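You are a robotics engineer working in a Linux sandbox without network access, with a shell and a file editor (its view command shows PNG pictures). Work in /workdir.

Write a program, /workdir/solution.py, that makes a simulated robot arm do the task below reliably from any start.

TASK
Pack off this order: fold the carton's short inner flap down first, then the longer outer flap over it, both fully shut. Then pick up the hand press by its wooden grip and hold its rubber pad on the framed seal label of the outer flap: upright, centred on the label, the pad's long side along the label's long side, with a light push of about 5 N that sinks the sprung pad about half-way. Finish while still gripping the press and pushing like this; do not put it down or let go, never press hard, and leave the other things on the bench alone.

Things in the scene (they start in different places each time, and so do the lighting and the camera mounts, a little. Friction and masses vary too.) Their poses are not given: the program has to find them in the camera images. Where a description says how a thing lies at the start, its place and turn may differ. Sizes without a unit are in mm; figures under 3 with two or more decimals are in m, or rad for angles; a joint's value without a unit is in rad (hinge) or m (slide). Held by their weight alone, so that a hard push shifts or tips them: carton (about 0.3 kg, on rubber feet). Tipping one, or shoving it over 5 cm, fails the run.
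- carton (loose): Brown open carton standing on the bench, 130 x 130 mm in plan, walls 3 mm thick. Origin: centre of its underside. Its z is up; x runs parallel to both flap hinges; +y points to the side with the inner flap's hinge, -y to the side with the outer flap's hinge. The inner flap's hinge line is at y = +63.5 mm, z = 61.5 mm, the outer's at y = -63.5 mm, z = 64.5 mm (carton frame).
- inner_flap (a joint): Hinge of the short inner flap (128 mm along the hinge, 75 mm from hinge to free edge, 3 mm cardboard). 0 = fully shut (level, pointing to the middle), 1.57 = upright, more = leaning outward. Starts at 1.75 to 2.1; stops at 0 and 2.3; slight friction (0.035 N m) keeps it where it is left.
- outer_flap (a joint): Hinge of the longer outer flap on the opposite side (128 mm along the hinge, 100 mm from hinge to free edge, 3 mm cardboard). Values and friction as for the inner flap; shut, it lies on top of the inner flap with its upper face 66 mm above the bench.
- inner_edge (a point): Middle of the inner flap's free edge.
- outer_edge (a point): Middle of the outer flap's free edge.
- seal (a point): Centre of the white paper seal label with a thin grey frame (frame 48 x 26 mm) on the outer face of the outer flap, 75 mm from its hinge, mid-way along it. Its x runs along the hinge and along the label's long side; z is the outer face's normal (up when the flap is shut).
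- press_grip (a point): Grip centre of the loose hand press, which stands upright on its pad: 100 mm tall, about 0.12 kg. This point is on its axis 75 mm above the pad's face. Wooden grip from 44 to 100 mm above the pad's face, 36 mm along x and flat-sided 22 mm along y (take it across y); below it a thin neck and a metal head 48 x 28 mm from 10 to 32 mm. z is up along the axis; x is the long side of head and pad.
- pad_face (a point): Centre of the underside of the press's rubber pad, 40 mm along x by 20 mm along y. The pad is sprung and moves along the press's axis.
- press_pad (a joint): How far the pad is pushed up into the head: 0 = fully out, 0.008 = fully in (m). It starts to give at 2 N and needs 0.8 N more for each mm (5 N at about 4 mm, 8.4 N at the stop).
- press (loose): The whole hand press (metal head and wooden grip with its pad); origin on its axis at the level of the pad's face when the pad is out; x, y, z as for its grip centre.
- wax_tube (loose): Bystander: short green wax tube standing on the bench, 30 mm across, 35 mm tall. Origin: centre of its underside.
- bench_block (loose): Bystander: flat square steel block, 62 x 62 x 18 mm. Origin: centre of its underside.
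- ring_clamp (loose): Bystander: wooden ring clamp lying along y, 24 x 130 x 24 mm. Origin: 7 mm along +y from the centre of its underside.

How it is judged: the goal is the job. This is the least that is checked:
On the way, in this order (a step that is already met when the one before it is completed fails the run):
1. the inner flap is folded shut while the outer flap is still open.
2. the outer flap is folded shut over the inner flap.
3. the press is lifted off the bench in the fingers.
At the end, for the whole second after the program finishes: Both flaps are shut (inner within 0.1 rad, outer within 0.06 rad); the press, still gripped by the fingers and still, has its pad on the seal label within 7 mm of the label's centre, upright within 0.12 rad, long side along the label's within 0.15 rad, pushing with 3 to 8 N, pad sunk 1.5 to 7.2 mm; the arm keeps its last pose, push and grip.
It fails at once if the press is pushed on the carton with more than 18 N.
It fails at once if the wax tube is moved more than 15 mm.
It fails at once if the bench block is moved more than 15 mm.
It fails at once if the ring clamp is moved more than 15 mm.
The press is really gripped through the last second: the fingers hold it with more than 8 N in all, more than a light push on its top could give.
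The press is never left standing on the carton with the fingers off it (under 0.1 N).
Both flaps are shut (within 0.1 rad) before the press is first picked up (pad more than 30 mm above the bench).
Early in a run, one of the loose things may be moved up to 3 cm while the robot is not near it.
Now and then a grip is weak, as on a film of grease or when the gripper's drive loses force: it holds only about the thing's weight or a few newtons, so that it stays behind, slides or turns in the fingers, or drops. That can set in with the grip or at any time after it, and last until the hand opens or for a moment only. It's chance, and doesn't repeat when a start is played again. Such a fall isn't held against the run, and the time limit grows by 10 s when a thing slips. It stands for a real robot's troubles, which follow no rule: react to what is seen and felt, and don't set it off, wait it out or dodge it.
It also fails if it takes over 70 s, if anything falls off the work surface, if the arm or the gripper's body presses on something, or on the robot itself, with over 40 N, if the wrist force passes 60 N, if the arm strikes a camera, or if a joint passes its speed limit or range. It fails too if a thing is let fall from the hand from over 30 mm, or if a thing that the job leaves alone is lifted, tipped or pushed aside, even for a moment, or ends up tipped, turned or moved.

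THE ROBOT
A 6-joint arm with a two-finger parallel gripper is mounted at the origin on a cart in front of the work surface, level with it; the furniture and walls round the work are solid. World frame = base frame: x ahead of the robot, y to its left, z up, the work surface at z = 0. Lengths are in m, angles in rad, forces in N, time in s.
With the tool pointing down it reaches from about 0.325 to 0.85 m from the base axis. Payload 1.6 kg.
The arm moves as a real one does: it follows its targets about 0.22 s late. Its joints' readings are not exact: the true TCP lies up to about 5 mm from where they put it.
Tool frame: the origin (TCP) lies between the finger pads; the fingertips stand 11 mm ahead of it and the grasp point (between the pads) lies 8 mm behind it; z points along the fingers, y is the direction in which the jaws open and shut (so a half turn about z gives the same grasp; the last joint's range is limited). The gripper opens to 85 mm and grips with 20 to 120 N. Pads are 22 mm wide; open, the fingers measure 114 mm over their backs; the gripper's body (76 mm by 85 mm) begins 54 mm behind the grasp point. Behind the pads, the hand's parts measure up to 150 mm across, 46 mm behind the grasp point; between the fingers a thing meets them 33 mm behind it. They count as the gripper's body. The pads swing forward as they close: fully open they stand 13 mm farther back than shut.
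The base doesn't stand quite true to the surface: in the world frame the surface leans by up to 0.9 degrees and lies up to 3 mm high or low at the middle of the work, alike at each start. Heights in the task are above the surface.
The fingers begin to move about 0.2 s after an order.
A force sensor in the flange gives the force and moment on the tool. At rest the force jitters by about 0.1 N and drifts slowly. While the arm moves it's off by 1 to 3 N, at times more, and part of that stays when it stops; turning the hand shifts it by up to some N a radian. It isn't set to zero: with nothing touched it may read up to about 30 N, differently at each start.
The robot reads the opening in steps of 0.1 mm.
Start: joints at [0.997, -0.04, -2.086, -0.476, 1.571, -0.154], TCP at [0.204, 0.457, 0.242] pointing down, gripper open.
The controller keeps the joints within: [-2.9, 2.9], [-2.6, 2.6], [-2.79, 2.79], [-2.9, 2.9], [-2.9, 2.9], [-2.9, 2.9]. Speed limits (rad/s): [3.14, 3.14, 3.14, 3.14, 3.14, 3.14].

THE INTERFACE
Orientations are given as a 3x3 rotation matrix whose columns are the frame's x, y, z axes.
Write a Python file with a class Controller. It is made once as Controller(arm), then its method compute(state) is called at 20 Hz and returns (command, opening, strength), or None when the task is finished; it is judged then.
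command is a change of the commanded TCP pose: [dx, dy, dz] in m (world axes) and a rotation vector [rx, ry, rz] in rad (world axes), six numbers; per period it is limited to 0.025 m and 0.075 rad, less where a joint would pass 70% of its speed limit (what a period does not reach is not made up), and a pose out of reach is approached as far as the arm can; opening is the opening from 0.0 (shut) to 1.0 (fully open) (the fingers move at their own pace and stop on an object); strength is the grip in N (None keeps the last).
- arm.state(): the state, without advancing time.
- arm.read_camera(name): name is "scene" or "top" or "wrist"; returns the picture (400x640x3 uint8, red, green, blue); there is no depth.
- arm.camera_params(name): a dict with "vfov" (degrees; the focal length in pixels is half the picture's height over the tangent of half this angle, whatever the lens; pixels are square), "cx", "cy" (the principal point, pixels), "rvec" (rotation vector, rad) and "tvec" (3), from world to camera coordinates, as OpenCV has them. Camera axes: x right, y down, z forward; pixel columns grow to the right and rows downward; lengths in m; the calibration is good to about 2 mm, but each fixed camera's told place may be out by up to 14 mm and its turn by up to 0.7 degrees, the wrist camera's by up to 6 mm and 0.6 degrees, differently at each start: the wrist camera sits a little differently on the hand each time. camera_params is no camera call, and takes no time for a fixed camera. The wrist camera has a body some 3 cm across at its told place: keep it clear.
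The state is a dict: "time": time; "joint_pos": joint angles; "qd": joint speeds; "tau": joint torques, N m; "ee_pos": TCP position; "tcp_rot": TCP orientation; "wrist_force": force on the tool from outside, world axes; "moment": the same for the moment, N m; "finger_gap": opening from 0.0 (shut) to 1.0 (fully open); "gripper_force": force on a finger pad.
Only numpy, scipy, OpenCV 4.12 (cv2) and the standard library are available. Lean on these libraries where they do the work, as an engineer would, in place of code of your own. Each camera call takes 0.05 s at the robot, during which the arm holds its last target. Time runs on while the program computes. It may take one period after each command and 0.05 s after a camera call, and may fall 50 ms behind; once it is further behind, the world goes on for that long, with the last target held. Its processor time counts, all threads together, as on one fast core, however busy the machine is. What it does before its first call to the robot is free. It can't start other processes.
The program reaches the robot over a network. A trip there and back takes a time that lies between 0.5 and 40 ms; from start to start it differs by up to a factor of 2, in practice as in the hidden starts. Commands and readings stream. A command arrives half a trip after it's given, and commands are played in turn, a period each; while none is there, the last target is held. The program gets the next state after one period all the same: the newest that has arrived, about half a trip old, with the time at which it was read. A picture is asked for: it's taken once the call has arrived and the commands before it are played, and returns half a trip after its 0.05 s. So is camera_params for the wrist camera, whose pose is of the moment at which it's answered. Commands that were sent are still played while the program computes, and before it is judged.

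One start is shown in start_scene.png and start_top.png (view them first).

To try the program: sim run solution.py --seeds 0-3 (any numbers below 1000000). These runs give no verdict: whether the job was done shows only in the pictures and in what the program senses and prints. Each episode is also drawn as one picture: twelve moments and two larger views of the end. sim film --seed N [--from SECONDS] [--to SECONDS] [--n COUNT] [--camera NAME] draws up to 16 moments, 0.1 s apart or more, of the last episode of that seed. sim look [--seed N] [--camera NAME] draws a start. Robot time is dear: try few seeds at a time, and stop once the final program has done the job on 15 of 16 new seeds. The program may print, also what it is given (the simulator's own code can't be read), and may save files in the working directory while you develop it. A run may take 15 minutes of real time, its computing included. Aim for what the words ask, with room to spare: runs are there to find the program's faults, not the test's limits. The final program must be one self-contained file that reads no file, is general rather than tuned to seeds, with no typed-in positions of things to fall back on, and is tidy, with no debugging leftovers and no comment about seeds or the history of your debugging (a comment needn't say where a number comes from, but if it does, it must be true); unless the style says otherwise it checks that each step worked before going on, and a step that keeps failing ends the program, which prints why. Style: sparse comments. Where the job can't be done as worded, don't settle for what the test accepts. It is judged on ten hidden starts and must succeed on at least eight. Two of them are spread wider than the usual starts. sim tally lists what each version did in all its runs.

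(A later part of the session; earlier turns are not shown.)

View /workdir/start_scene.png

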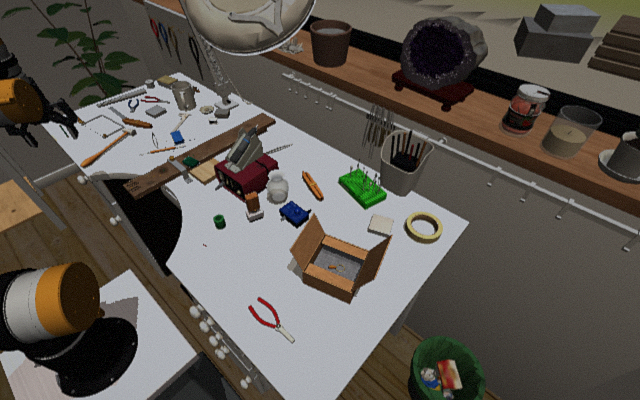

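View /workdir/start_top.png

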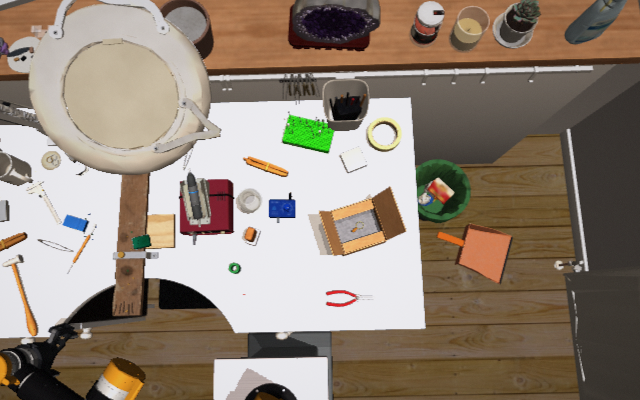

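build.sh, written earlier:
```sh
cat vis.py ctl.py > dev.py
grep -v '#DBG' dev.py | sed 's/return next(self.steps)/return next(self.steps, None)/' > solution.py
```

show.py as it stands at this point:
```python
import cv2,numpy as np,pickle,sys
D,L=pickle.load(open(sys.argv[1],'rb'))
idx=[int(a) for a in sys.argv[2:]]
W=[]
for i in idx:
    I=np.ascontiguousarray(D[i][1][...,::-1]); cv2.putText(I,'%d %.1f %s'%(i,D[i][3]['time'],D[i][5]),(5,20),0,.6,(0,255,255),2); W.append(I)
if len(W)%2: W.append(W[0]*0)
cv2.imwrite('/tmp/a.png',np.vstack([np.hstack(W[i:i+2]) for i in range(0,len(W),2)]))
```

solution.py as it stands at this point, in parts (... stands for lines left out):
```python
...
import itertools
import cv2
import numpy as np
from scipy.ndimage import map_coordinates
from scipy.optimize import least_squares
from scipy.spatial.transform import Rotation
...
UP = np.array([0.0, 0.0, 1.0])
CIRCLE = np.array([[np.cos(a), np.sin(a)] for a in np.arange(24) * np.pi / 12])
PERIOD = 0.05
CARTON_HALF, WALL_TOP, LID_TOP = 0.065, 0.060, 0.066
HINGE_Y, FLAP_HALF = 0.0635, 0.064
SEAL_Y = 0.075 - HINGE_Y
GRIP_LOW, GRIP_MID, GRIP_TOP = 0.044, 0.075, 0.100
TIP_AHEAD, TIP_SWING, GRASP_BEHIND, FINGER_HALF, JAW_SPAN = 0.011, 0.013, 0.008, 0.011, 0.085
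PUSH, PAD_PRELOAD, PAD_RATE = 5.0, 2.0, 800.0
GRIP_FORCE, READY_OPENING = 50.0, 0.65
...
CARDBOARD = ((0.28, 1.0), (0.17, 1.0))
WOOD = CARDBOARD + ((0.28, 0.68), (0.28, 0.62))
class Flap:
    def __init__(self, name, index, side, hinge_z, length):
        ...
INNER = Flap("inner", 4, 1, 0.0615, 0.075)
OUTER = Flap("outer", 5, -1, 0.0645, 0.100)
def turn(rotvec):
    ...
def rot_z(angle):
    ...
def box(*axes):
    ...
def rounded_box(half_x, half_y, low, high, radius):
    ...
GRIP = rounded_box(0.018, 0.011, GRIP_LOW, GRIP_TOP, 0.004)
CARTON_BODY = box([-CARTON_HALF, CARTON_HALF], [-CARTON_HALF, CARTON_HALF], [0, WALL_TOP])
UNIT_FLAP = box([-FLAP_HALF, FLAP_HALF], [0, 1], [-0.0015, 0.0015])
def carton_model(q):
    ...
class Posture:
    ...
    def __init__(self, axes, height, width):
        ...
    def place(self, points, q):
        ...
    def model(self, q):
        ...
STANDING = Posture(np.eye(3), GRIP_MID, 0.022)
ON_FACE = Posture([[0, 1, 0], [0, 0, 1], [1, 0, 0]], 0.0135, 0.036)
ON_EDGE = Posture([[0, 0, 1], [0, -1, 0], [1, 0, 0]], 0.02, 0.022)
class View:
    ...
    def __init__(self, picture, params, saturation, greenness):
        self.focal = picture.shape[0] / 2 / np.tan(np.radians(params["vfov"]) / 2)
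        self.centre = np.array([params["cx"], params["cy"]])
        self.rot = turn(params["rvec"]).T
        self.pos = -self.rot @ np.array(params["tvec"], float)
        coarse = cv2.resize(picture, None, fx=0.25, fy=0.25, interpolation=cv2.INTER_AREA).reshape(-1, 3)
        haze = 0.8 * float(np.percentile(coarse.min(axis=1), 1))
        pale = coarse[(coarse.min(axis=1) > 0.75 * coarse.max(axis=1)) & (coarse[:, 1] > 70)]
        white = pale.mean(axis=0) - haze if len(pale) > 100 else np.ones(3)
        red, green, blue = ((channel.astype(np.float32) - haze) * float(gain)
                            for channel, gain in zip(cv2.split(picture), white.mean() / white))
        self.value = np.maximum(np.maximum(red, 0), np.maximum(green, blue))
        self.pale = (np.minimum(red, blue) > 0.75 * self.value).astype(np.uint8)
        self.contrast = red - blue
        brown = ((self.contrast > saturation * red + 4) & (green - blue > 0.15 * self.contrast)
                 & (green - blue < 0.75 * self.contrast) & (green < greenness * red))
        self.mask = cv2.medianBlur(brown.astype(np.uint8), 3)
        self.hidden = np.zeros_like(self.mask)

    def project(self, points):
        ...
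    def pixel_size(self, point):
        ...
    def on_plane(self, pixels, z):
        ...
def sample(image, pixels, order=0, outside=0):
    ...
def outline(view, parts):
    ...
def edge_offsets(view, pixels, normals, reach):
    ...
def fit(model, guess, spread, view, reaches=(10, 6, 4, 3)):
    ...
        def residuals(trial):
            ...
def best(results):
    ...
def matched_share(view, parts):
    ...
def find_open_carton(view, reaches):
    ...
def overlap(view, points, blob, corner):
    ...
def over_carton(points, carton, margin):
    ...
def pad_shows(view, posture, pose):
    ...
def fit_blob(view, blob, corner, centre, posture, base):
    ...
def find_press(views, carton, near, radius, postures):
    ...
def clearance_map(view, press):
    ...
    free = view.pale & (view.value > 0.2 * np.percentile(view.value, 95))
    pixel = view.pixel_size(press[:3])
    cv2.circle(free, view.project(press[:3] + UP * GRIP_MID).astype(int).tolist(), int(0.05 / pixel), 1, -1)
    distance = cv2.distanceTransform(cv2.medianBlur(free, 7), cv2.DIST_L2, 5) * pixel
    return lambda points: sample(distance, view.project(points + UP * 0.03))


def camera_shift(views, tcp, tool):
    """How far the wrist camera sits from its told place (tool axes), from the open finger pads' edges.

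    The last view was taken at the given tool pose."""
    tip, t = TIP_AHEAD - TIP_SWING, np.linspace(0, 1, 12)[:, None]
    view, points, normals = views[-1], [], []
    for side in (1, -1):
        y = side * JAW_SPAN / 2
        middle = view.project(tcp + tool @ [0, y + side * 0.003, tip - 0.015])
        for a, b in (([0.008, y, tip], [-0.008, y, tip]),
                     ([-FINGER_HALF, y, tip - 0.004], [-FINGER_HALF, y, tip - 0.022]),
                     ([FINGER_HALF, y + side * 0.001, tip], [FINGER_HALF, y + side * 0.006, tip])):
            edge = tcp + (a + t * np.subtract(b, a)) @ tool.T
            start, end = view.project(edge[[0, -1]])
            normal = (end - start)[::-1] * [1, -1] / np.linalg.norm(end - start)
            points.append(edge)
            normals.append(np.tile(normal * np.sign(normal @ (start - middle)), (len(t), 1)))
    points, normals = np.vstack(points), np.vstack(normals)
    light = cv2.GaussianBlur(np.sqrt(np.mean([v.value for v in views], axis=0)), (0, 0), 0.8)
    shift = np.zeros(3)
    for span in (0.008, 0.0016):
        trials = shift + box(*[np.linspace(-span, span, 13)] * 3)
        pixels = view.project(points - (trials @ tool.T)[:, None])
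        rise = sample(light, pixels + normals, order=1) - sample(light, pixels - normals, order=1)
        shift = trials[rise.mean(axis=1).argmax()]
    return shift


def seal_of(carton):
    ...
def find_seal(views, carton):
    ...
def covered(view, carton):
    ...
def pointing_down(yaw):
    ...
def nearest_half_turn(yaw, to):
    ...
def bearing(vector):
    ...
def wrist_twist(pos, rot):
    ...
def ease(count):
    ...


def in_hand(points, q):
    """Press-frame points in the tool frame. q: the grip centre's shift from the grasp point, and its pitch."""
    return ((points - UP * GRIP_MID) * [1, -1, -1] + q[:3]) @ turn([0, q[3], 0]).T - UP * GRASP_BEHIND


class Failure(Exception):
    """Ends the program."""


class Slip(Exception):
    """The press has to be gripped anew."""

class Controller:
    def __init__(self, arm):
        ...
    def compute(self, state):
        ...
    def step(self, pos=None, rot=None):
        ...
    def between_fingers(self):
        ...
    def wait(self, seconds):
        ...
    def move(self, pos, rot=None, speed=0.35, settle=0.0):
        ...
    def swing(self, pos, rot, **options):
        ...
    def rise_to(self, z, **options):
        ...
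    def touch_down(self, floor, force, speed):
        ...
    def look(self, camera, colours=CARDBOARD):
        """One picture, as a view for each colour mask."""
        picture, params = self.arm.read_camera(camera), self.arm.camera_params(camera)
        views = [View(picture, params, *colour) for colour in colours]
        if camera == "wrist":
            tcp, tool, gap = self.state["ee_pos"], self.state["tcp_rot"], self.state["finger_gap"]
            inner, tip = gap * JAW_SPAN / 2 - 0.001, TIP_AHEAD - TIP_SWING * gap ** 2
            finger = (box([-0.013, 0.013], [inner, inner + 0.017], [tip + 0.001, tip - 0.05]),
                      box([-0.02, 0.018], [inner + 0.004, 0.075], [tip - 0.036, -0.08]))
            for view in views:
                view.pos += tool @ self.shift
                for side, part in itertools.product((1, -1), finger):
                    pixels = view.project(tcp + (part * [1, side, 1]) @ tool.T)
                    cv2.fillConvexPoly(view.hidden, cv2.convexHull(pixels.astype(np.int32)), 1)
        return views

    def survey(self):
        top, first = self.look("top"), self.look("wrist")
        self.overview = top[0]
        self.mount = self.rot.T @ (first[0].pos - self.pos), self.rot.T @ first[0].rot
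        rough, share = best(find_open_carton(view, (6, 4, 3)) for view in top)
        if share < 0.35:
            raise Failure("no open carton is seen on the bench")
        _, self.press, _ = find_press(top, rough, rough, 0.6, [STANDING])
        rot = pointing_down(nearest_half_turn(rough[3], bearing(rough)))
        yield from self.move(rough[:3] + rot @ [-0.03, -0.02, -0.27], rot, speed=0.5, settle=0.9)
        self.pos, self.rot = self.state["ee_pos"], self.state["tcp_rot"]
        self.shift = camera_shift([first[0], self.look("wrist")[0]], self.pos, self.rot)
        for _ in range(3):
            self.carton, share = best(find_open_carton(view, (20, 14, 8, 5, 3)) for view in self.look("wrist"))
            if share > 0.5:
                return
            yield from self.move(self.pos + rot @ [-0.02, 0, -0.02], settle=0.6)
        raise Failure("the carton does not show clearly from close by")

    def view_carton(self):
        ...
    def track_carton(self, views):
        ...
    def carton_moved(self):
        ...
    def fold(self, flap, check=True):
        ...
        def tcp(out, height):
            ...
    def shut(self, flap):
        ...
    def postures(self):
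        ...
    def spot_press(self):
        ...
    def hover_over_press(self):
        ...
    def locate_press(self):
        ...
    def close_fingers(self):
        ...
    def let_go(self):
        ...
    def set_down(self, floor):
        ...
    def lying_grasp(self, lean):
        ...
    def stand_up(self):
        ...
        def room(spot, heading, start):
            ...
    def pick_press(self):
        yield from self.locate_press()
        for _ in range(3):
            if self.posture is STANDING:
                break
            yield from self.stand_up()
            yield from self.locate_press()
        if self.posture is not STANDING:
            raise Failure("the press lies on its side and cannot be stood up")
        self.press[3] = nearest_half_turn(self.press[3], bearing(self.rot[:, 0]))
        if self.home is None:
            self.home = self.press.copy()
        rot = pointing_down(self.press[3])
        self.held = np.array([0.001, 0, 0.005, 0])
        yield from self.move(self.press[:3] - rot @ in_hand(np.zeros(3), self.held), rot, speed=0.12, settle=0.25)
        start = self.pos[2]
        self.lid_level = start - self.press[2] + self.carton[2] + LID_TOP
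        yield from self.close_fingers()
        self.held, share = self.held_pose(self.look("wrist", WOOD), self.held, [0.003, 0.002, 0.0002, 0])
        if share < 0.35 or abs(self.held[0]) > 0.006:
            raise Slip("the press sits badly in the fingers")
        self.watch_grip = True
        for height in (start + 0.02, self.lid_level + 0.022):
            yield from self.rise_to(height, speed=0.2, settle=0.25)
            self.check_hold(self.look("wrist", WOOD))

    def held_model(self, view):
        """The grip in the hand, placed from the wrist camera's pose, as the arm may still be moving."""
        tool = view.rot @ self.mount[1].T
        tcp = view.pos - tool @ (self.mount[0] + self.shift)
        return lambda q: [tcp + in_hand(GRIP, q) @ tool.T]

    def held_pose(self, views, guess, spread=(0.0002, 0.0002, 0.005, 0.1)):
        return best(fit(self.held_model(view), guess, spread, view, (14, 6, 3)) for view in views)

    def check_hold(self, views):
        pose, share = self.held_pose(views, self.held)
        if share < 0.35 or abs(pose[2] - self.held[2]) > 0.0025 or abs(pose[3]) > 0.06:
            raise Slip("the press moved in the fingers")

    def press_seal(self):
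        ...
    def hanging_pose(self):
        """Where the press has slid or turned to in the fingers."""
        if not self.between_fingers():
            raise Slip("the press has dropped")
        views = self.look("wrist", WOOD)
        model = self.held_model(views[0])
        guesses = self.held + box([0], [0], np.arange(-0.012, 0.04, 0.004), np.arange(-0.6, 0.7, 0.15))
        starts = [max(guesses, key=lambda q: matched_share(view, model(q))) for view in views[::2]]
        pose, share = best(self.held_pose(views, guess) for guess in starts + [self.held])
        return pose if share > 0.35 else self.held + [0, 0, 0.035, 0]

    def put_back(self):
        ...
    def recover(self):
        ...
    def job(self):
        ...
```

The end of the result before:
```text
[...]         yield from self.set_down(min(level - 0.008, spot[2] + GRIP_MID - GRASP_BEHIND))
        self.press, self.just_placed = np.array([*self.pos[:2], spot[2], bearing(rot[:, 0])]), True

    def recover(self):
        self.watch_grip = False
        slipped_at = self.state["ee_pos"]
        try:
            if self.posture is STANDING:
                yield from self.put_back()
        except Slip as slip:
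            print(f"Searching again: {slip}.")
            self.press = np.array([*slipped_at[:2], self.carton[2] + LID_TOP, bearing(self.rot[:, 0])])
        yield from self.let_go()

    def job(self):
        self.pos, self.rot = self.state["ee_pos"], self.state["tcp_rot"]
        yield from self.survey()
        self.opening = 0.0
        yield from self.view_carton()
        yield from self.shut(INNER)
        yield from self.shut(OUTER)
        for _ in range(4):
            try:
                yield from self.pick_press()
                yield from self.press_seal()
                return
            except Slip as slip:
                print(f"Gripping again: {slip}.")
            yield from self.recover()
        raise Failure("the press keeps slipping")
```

```bash
cd /workdir; python3 - <<'E'
def rep(s,a,b):
    assert s.count(a)==1,(a,s.count(a)); return s.replace(a,b)
s=open('ctl.py').read()
s=rep(s,'''            tcp, tool, gap = self.state["ee_pos"], self.state["tcp_rot"], self.state["finger_gap"]
''','''            if self.mount is None:
                self.mount = self.rot.T @ (views[0].pos - self.pos), self.rot.T @ views[0].rot
            # The hand's pose is taken from the camera's, so that the two agree while the arm moves.
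            tool = views[0].rot @ self.mount[1].T
            tcp, gap = views[0].pos - tool @ self.mount[0], self.state["finger_gap"]
''')
s=rep(s,'''                view.pos += tool @ self.shift
''','''                view.pos += tool @ self.shift
                view.tcp, view.tool = tcp, tool
''')
s=rep(s,"        self.mount = self.rot.T @ (first[0].pos - self.pos), self.rot.T @ first[0].rot\n","")
s=rep(s,'camera_shift([first[0], self.look("wrist")[0]], self.pos, self.rot)','camera_shift([first[0], self.look("wrist")[0]])')
a=s.index("    def held_model"); b=s.index("    def check_hold")
s=s[:a]+s[b:]
s=s.replace("self.held_pose(","held_pose(").replace("self.held_model(","held_model(")
s=rep(s,"class Failure(",'''def held_model(view):
    return lambda q: [view.tcp + in_hand(GRIP, q) @ view.tool.T]


def held_pose(views, guess, spread=(0.0002, 0.0002, 0.005, 0.1)):
    return best(fit(held_model(view), guess, spread, view, (14, 6, 3)) for view in views)


class Failure(''')
open('ctl.py','w').write(s)
s=open('vis.py').read()
s=rep(s,'''def camera_shift(views, tcp, tool):
    """How far the wrist camera sits from its told place (tool axes), from the open finger pads' edges.

    The last view was taken at the given tool pose."""''','''def camera_shift(views):
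    """How far the wrist camera sits from its told place (tool axes), from the open finger pads' edges."""''')
s=rep(s,"    view, points, normals = views[-1], [], []\n","    view, points, normals = views[-1], [], []\n    tcp, tool = view.tcp, view.tool\n")
s=rep(s,"        self.hidden = np.zeros_like(self.mask)\n","        self.hidden = np.zeros_like(self.mask)\n        self.tcp = self.tool = None\n")
open('vis.py','w').write(s)
E
sh build.sh; cat > ends.py <<'E'
import sys,re,cv2,numpy as np
O=[]
for s,f in re.findall(r'seed (\d+) drawn, picture: (\S+)',open(sys.argv[1]).read()):
    I=cv2.imread(f); P=np.hstack([I[760:1060,130:430],I[760:1060,700:1080]]).copy(); cv2.putText(P,s,(5,22),0,.7,(255,0,0),2); O.append(P)
if len(O)%2: O.append(O[0]*0)
cv2.imwrite('/tmp/a.png',np.vstack([np.hstack(O[i:i+2]) for i in range(0,len(O),2)]))
E
sim run solution.py --seeds 1000-1007 > o1.txt; grep -v -E "drawn|printed" o1.txt | sed 's/(forces.*limit)//'; python3 ends.py o1.txt
```

View /tmp/a.png

```text
seed 1000: ran (37.18 s, 0.27 s of it while the program computed)
  peaks : {'wrist_N': 7.75, 'joint_speed': 0.41}
    Done: the press is held on the seal with 4.5 N, its pad sunk 3.6 mm.
seed 1001: ran (35.18 s, 0.32 s of it while the program computed)
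  peaks : {'wrist_N': 7.85, 'joint_speed': 0.57}
    Done: the press is held on the seal with 5.2 N, its pad sunk 3.6 mm.
seed 1002: ran (36.13 s, 0.32 s of it while the program computed)
  peaks : {'wrist_N': 7.88, 'joint_speed': 0.46}
    Done: the press is held on the seal with 4.8 N, its pad sunk 3.6 mm.
seed 1003: ran (36.21 s, 0.29 s of it while the program computed)
  peaks : {'wrist_N': 9.35, 'joint_speed': 0.42}
    Done: the press is held on the seal with 4.8 N, its pad sunk 3.6 mm.
seed 1004: ran (44.66 s, 0.56 s of it while the program computed)
  peaks : {'wrist_N': 9.36, 'joint_speed': 0.44}
    Gripping again: the grip gave way.
    Done: the press is held on the seal with 4.6 N, its pad sunk 3.6 mm.
seed 1005: ran (36.71 s, 0.28 s of it while the program computed)
  peaks : {'wrist_N': 9.07, 'joint_speed': 0.47}
    Done: the press is held on the seal with 4.9 N, its pad sunk 3.6 mm.
seed 1006: ran (35.98 s, 0.32 s of it while the program computed)
  peaks : {'wrist_N': 9.15, 'joint_speed': 0.44}
    Done: the press is held on the seal with 4.9 N, its pad sunk 3.6 mm.
seed 1007: ran (46.26 s, 0.92 s of it while the program computed)
  peaks : {'wrist_N': 9.4, 'joint_speed': 0.43}
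    Gripping again: the grip gave way.
    Gripping again: the grip gave way.
    Done: the press is held on the seal with 4.6 N, its pad sunk 3.6 mm.
8 run
```

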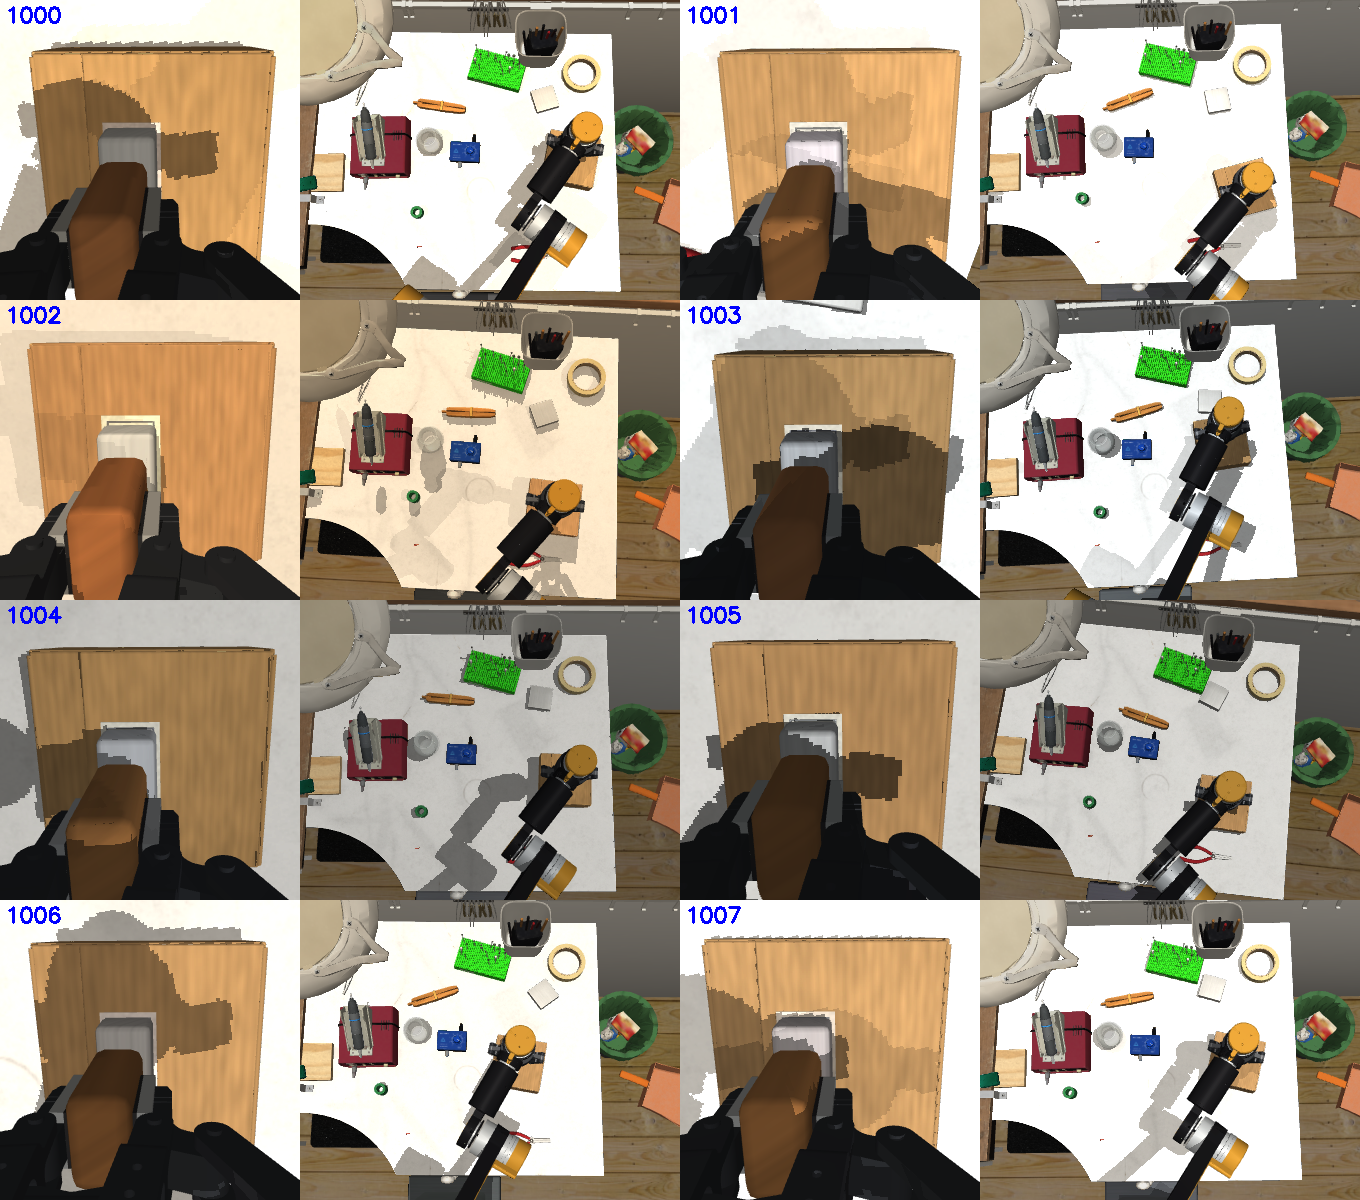

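```bash
cd /workdir; f=$(sim film --seed 1004 --from 26 --to 36 --n 12 --camera wrist | awk '{print $NF}' | tail -1); cp $f /tmp/f.png; sim run solution.py --seeds 1008-1015 > o2.txt; grep -v -E "drawn|printed" o2.txt | sed 's/(forces.*limit)//'; python3 ends.py o2.txt
```

View /tmp/a.png

View /tmp/f.png

```text
seed 1008: ran (36.73 s, 0.27 s of it while the program computed)
  peaks : {'wrist_N': 8.87, 'joint_speed': 0.51}
    Done: the press is held on the seal with 4.7 N, its pad sunk 3.6 mm.
seed 1009: ran (37.93 s, 0.34 s of it while the program computed)
  peaks : {'wrist_N': 8.2, 'joint_speed': 0.42}
    Done: the press is held on the seal with 5.4 N, its pad sunk 3.7 mm.
seed 1010: ran (35.68 s, 0.34 s of it while the program computed)
  peaks : {'wrist_N': 9.49, 'joint_speed': 0.41}
    Done: the press is held on the seal with 5.1 N, its pad sunk 3.6 mm.
seed 1011: ran (37.24 s, 0.28 s of it while the program computed)
  peaks : {'wrist_N': 11.31, 'joint_speed': 0.45}
    Done: the press is held on the seal with 5.3 N, its pad sunk 3.6 mm.
seed 1012: ran (36.36 s, 0.33 s of it while the program computed)
  peaks : {'wrist_N': 10.96, 'joint_speed': 0.42}
    Done: the press is held on the seal with 5.0 N, its pad sunk 3.6 mm.
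seed 1013: ran (36.38 s, 0.33 s of it while the program computed)
  peaks : {'wrist_N': 8.19, 'joint_speed': 0.42}
    Done: the press is held on the seal with 5.5 N, its pad sunk 3.6 mm.
seed 1014: ran (37.68 s, 0.34 s of it while the program computed)
  peaks : {'wrist_N': 8.33, 'joint_speed': 0.45}
    Done: the press is held on the seal with 4.9 N, its pad sunk 3.6 mm.
seed 1015: ran (35.18 s, 0.28 s of it while the program computed)
  peaks : {'wrist_N': 12.47, 'joint_speed': 0.42}
    Done: the press is held on the seal with 4.9 N, its pad sunk 3.7 mm.
8 run
```

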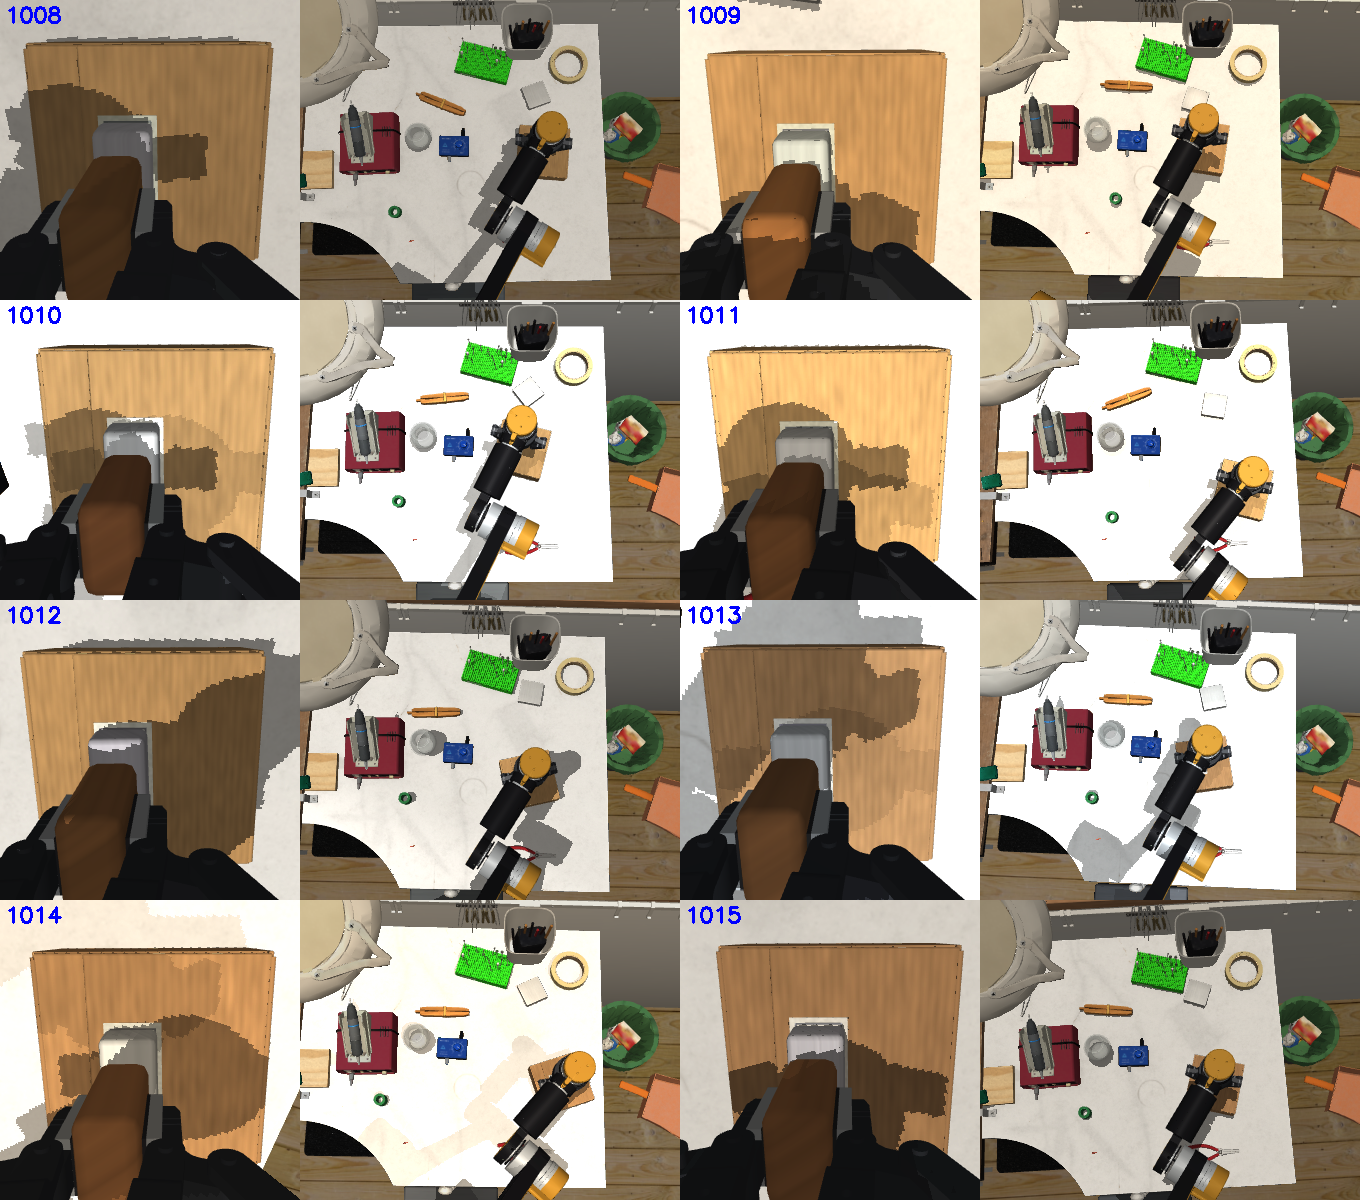

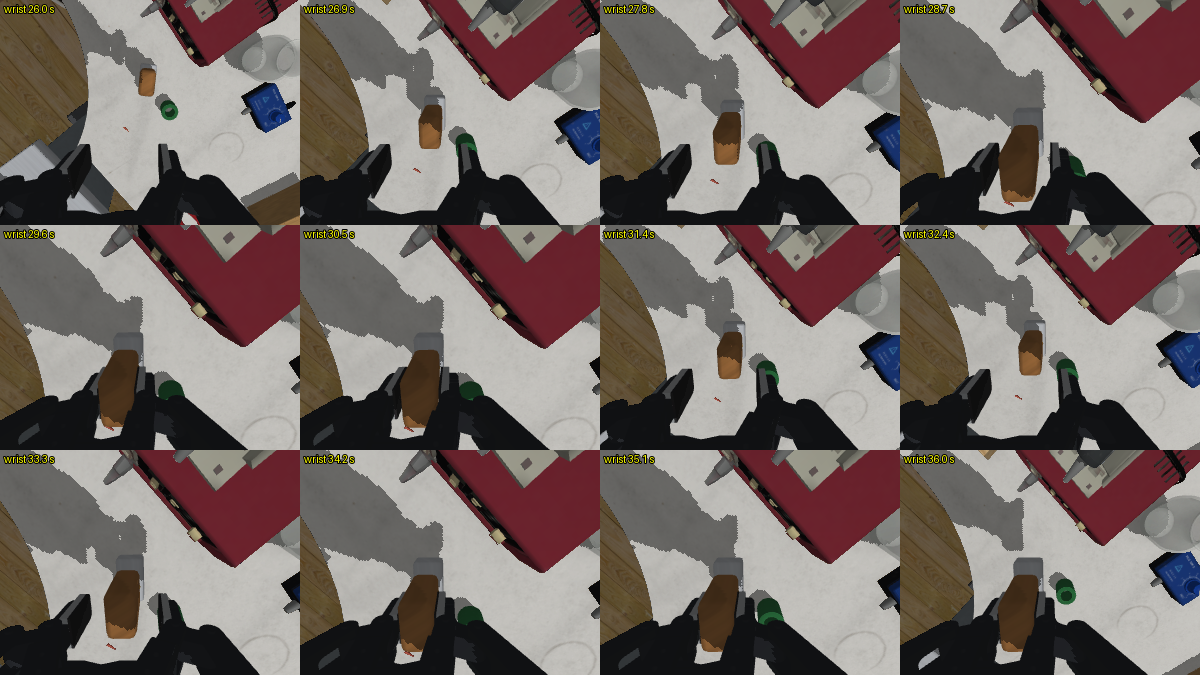

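```bash
cd /workdir; grep -nE "DBG|pickle|open\(|seed|self\.log|self\.tag|self\.D\b" solution.py; grep -n "#" solution.py; python3 -c "import solution"; head -50 solution.py; sim tally; rm -rf t?.py p?.py inj*.py devi.py tops __pycache__
```

```text
24:# Least saturation and greatest green/red ratio of a mask; the last two tell wood from cardboard.
64:# A model maps its parameters to convex parts, each an array of world points.
410:    # Motion
470:    # Looking
479:            # The hand's pose is taken from the camera's, so that the two agree while the arm moves.
533:    # Flaps
577:    # Press
747:        # The pad's spring sets the push more exactly than the drifting force sensor, which only trims it.
"""Fold a carton's two flaps shut, then hold a hand press on its seal label."""
import itertools

import cv2
import numpy as np
from scipy.ndimage import map_coordinates
from scipy.optimize import least_squares
from scipy.spatial.transform import Rotation

cv2.setNumThreads(1)

UP = np.array([0.0, 0.0, 1.0])
CIRCLE = np.array([[np.cos(a), np.sin(a)] for a in np.arange(24) * np.pi / 12])
PERIOD = 0.05

CARTON_HALF, WALL_TOP, LID_TOP = 0.065, 0.060, 0.066
HINGE_Y, FLAP_HALF = 0.0635, 0.064
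SEAL_Y = 0.075 - HINGE_Y
GRIP_LOW, GRIP_MID, GRIP_TOP = 0.044, 0.075, 0.100
TIP_AHEAD, TIP_SWING, GRASP_BEHIND, FINGER_HALF, JAW_SPAN = 0.011, 0.013, 0.008, 0.011, 0.085
PUSH, PAD_PRELOAD, PAD_RATE = 5.0, 2.0, 800.0
GRIP_FORCE, READY_OPENING = 50.0, 0.65

# Least saturation and greatest green/red ratio of a mask; the last two tell wood from cardboard.
CARDBOARD = ((0.28, 1.0), (0.17, 1.0))
WOOD = CARDBOARD + ((0.28, 0.68), (0.28, 0.62))


class Flap:
    def __init__(self, name, index, side, hinge_z, length):
        self.name, self.index, self.side, self.hinge_z, self.length = name, index, side, hinge_z, length


INNER = Flap("inner", 4, 1, 0.0615, 0.075)
OUTER = Flap("outer", 5, -1, 0.0645, 0.100)


def turn(rotvec):
    return cv2.Rodrigues(np.array(rotvec, float))[0]


def rot_z(angle):
    return turn([0, 0, angle])


def box(*axes):
    return np.array(list(itertools.product(*axes)), float)


def rounded_box(half_x, half_y, low, high, radius):
version 1, p0.py: 1 runs, on seeds 0; peak wrist force 0 N, highest fall 0 mm, largest shift of a thing to be left alone 0 mm
version 2, p1.py: 3 runs, on seeds 0-2; peak wrist force 1 N, highest fall 0 mm, largest shift of a thing to be left alone 0 mm
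version 3, dev.py: 2 runs, on seeds 0-1; peak wrist force 10 N, highest fall 0 mm, largest shift of a thing to be left alone 0 mm
version 4, dev.py: 6 runs, on seeds 19,23,28,33,35,41; peak wrist force 12 N, highest fall 0 mm, largest shift of a thing to be left alone 0 mm
version 5, dev.py: 8 runs, on seeds 50-57; peak wrist force 13 N, highest fall 0 mm, largest shift of a thing to be left alone 0 mm
version 6, devi.py: 3 runs, on seeds 51,53-54; peak wrist force 10 N, highest fall 78 mm, largest shift of a thing to be left alone 4 mm
version 7, devi.py: 5 runs, on seeds 50-54; peak wrist force 63 N, highest fall 75 mm, largest shift of a thing to be left alone 0 mm
version 8, devi.py: 4 runs, on seeds 50-51,53-54; peak wrist force 25 N, highest fall 76 mm, largest shift of a thing to be left alone 0 mm
version 9, solution.py as it stands: 16 runs, on seeds 1000-1015; peak wrist force 12 N, highest fall 0 mm, largest shift of a thing to be left alone 0 mm
```

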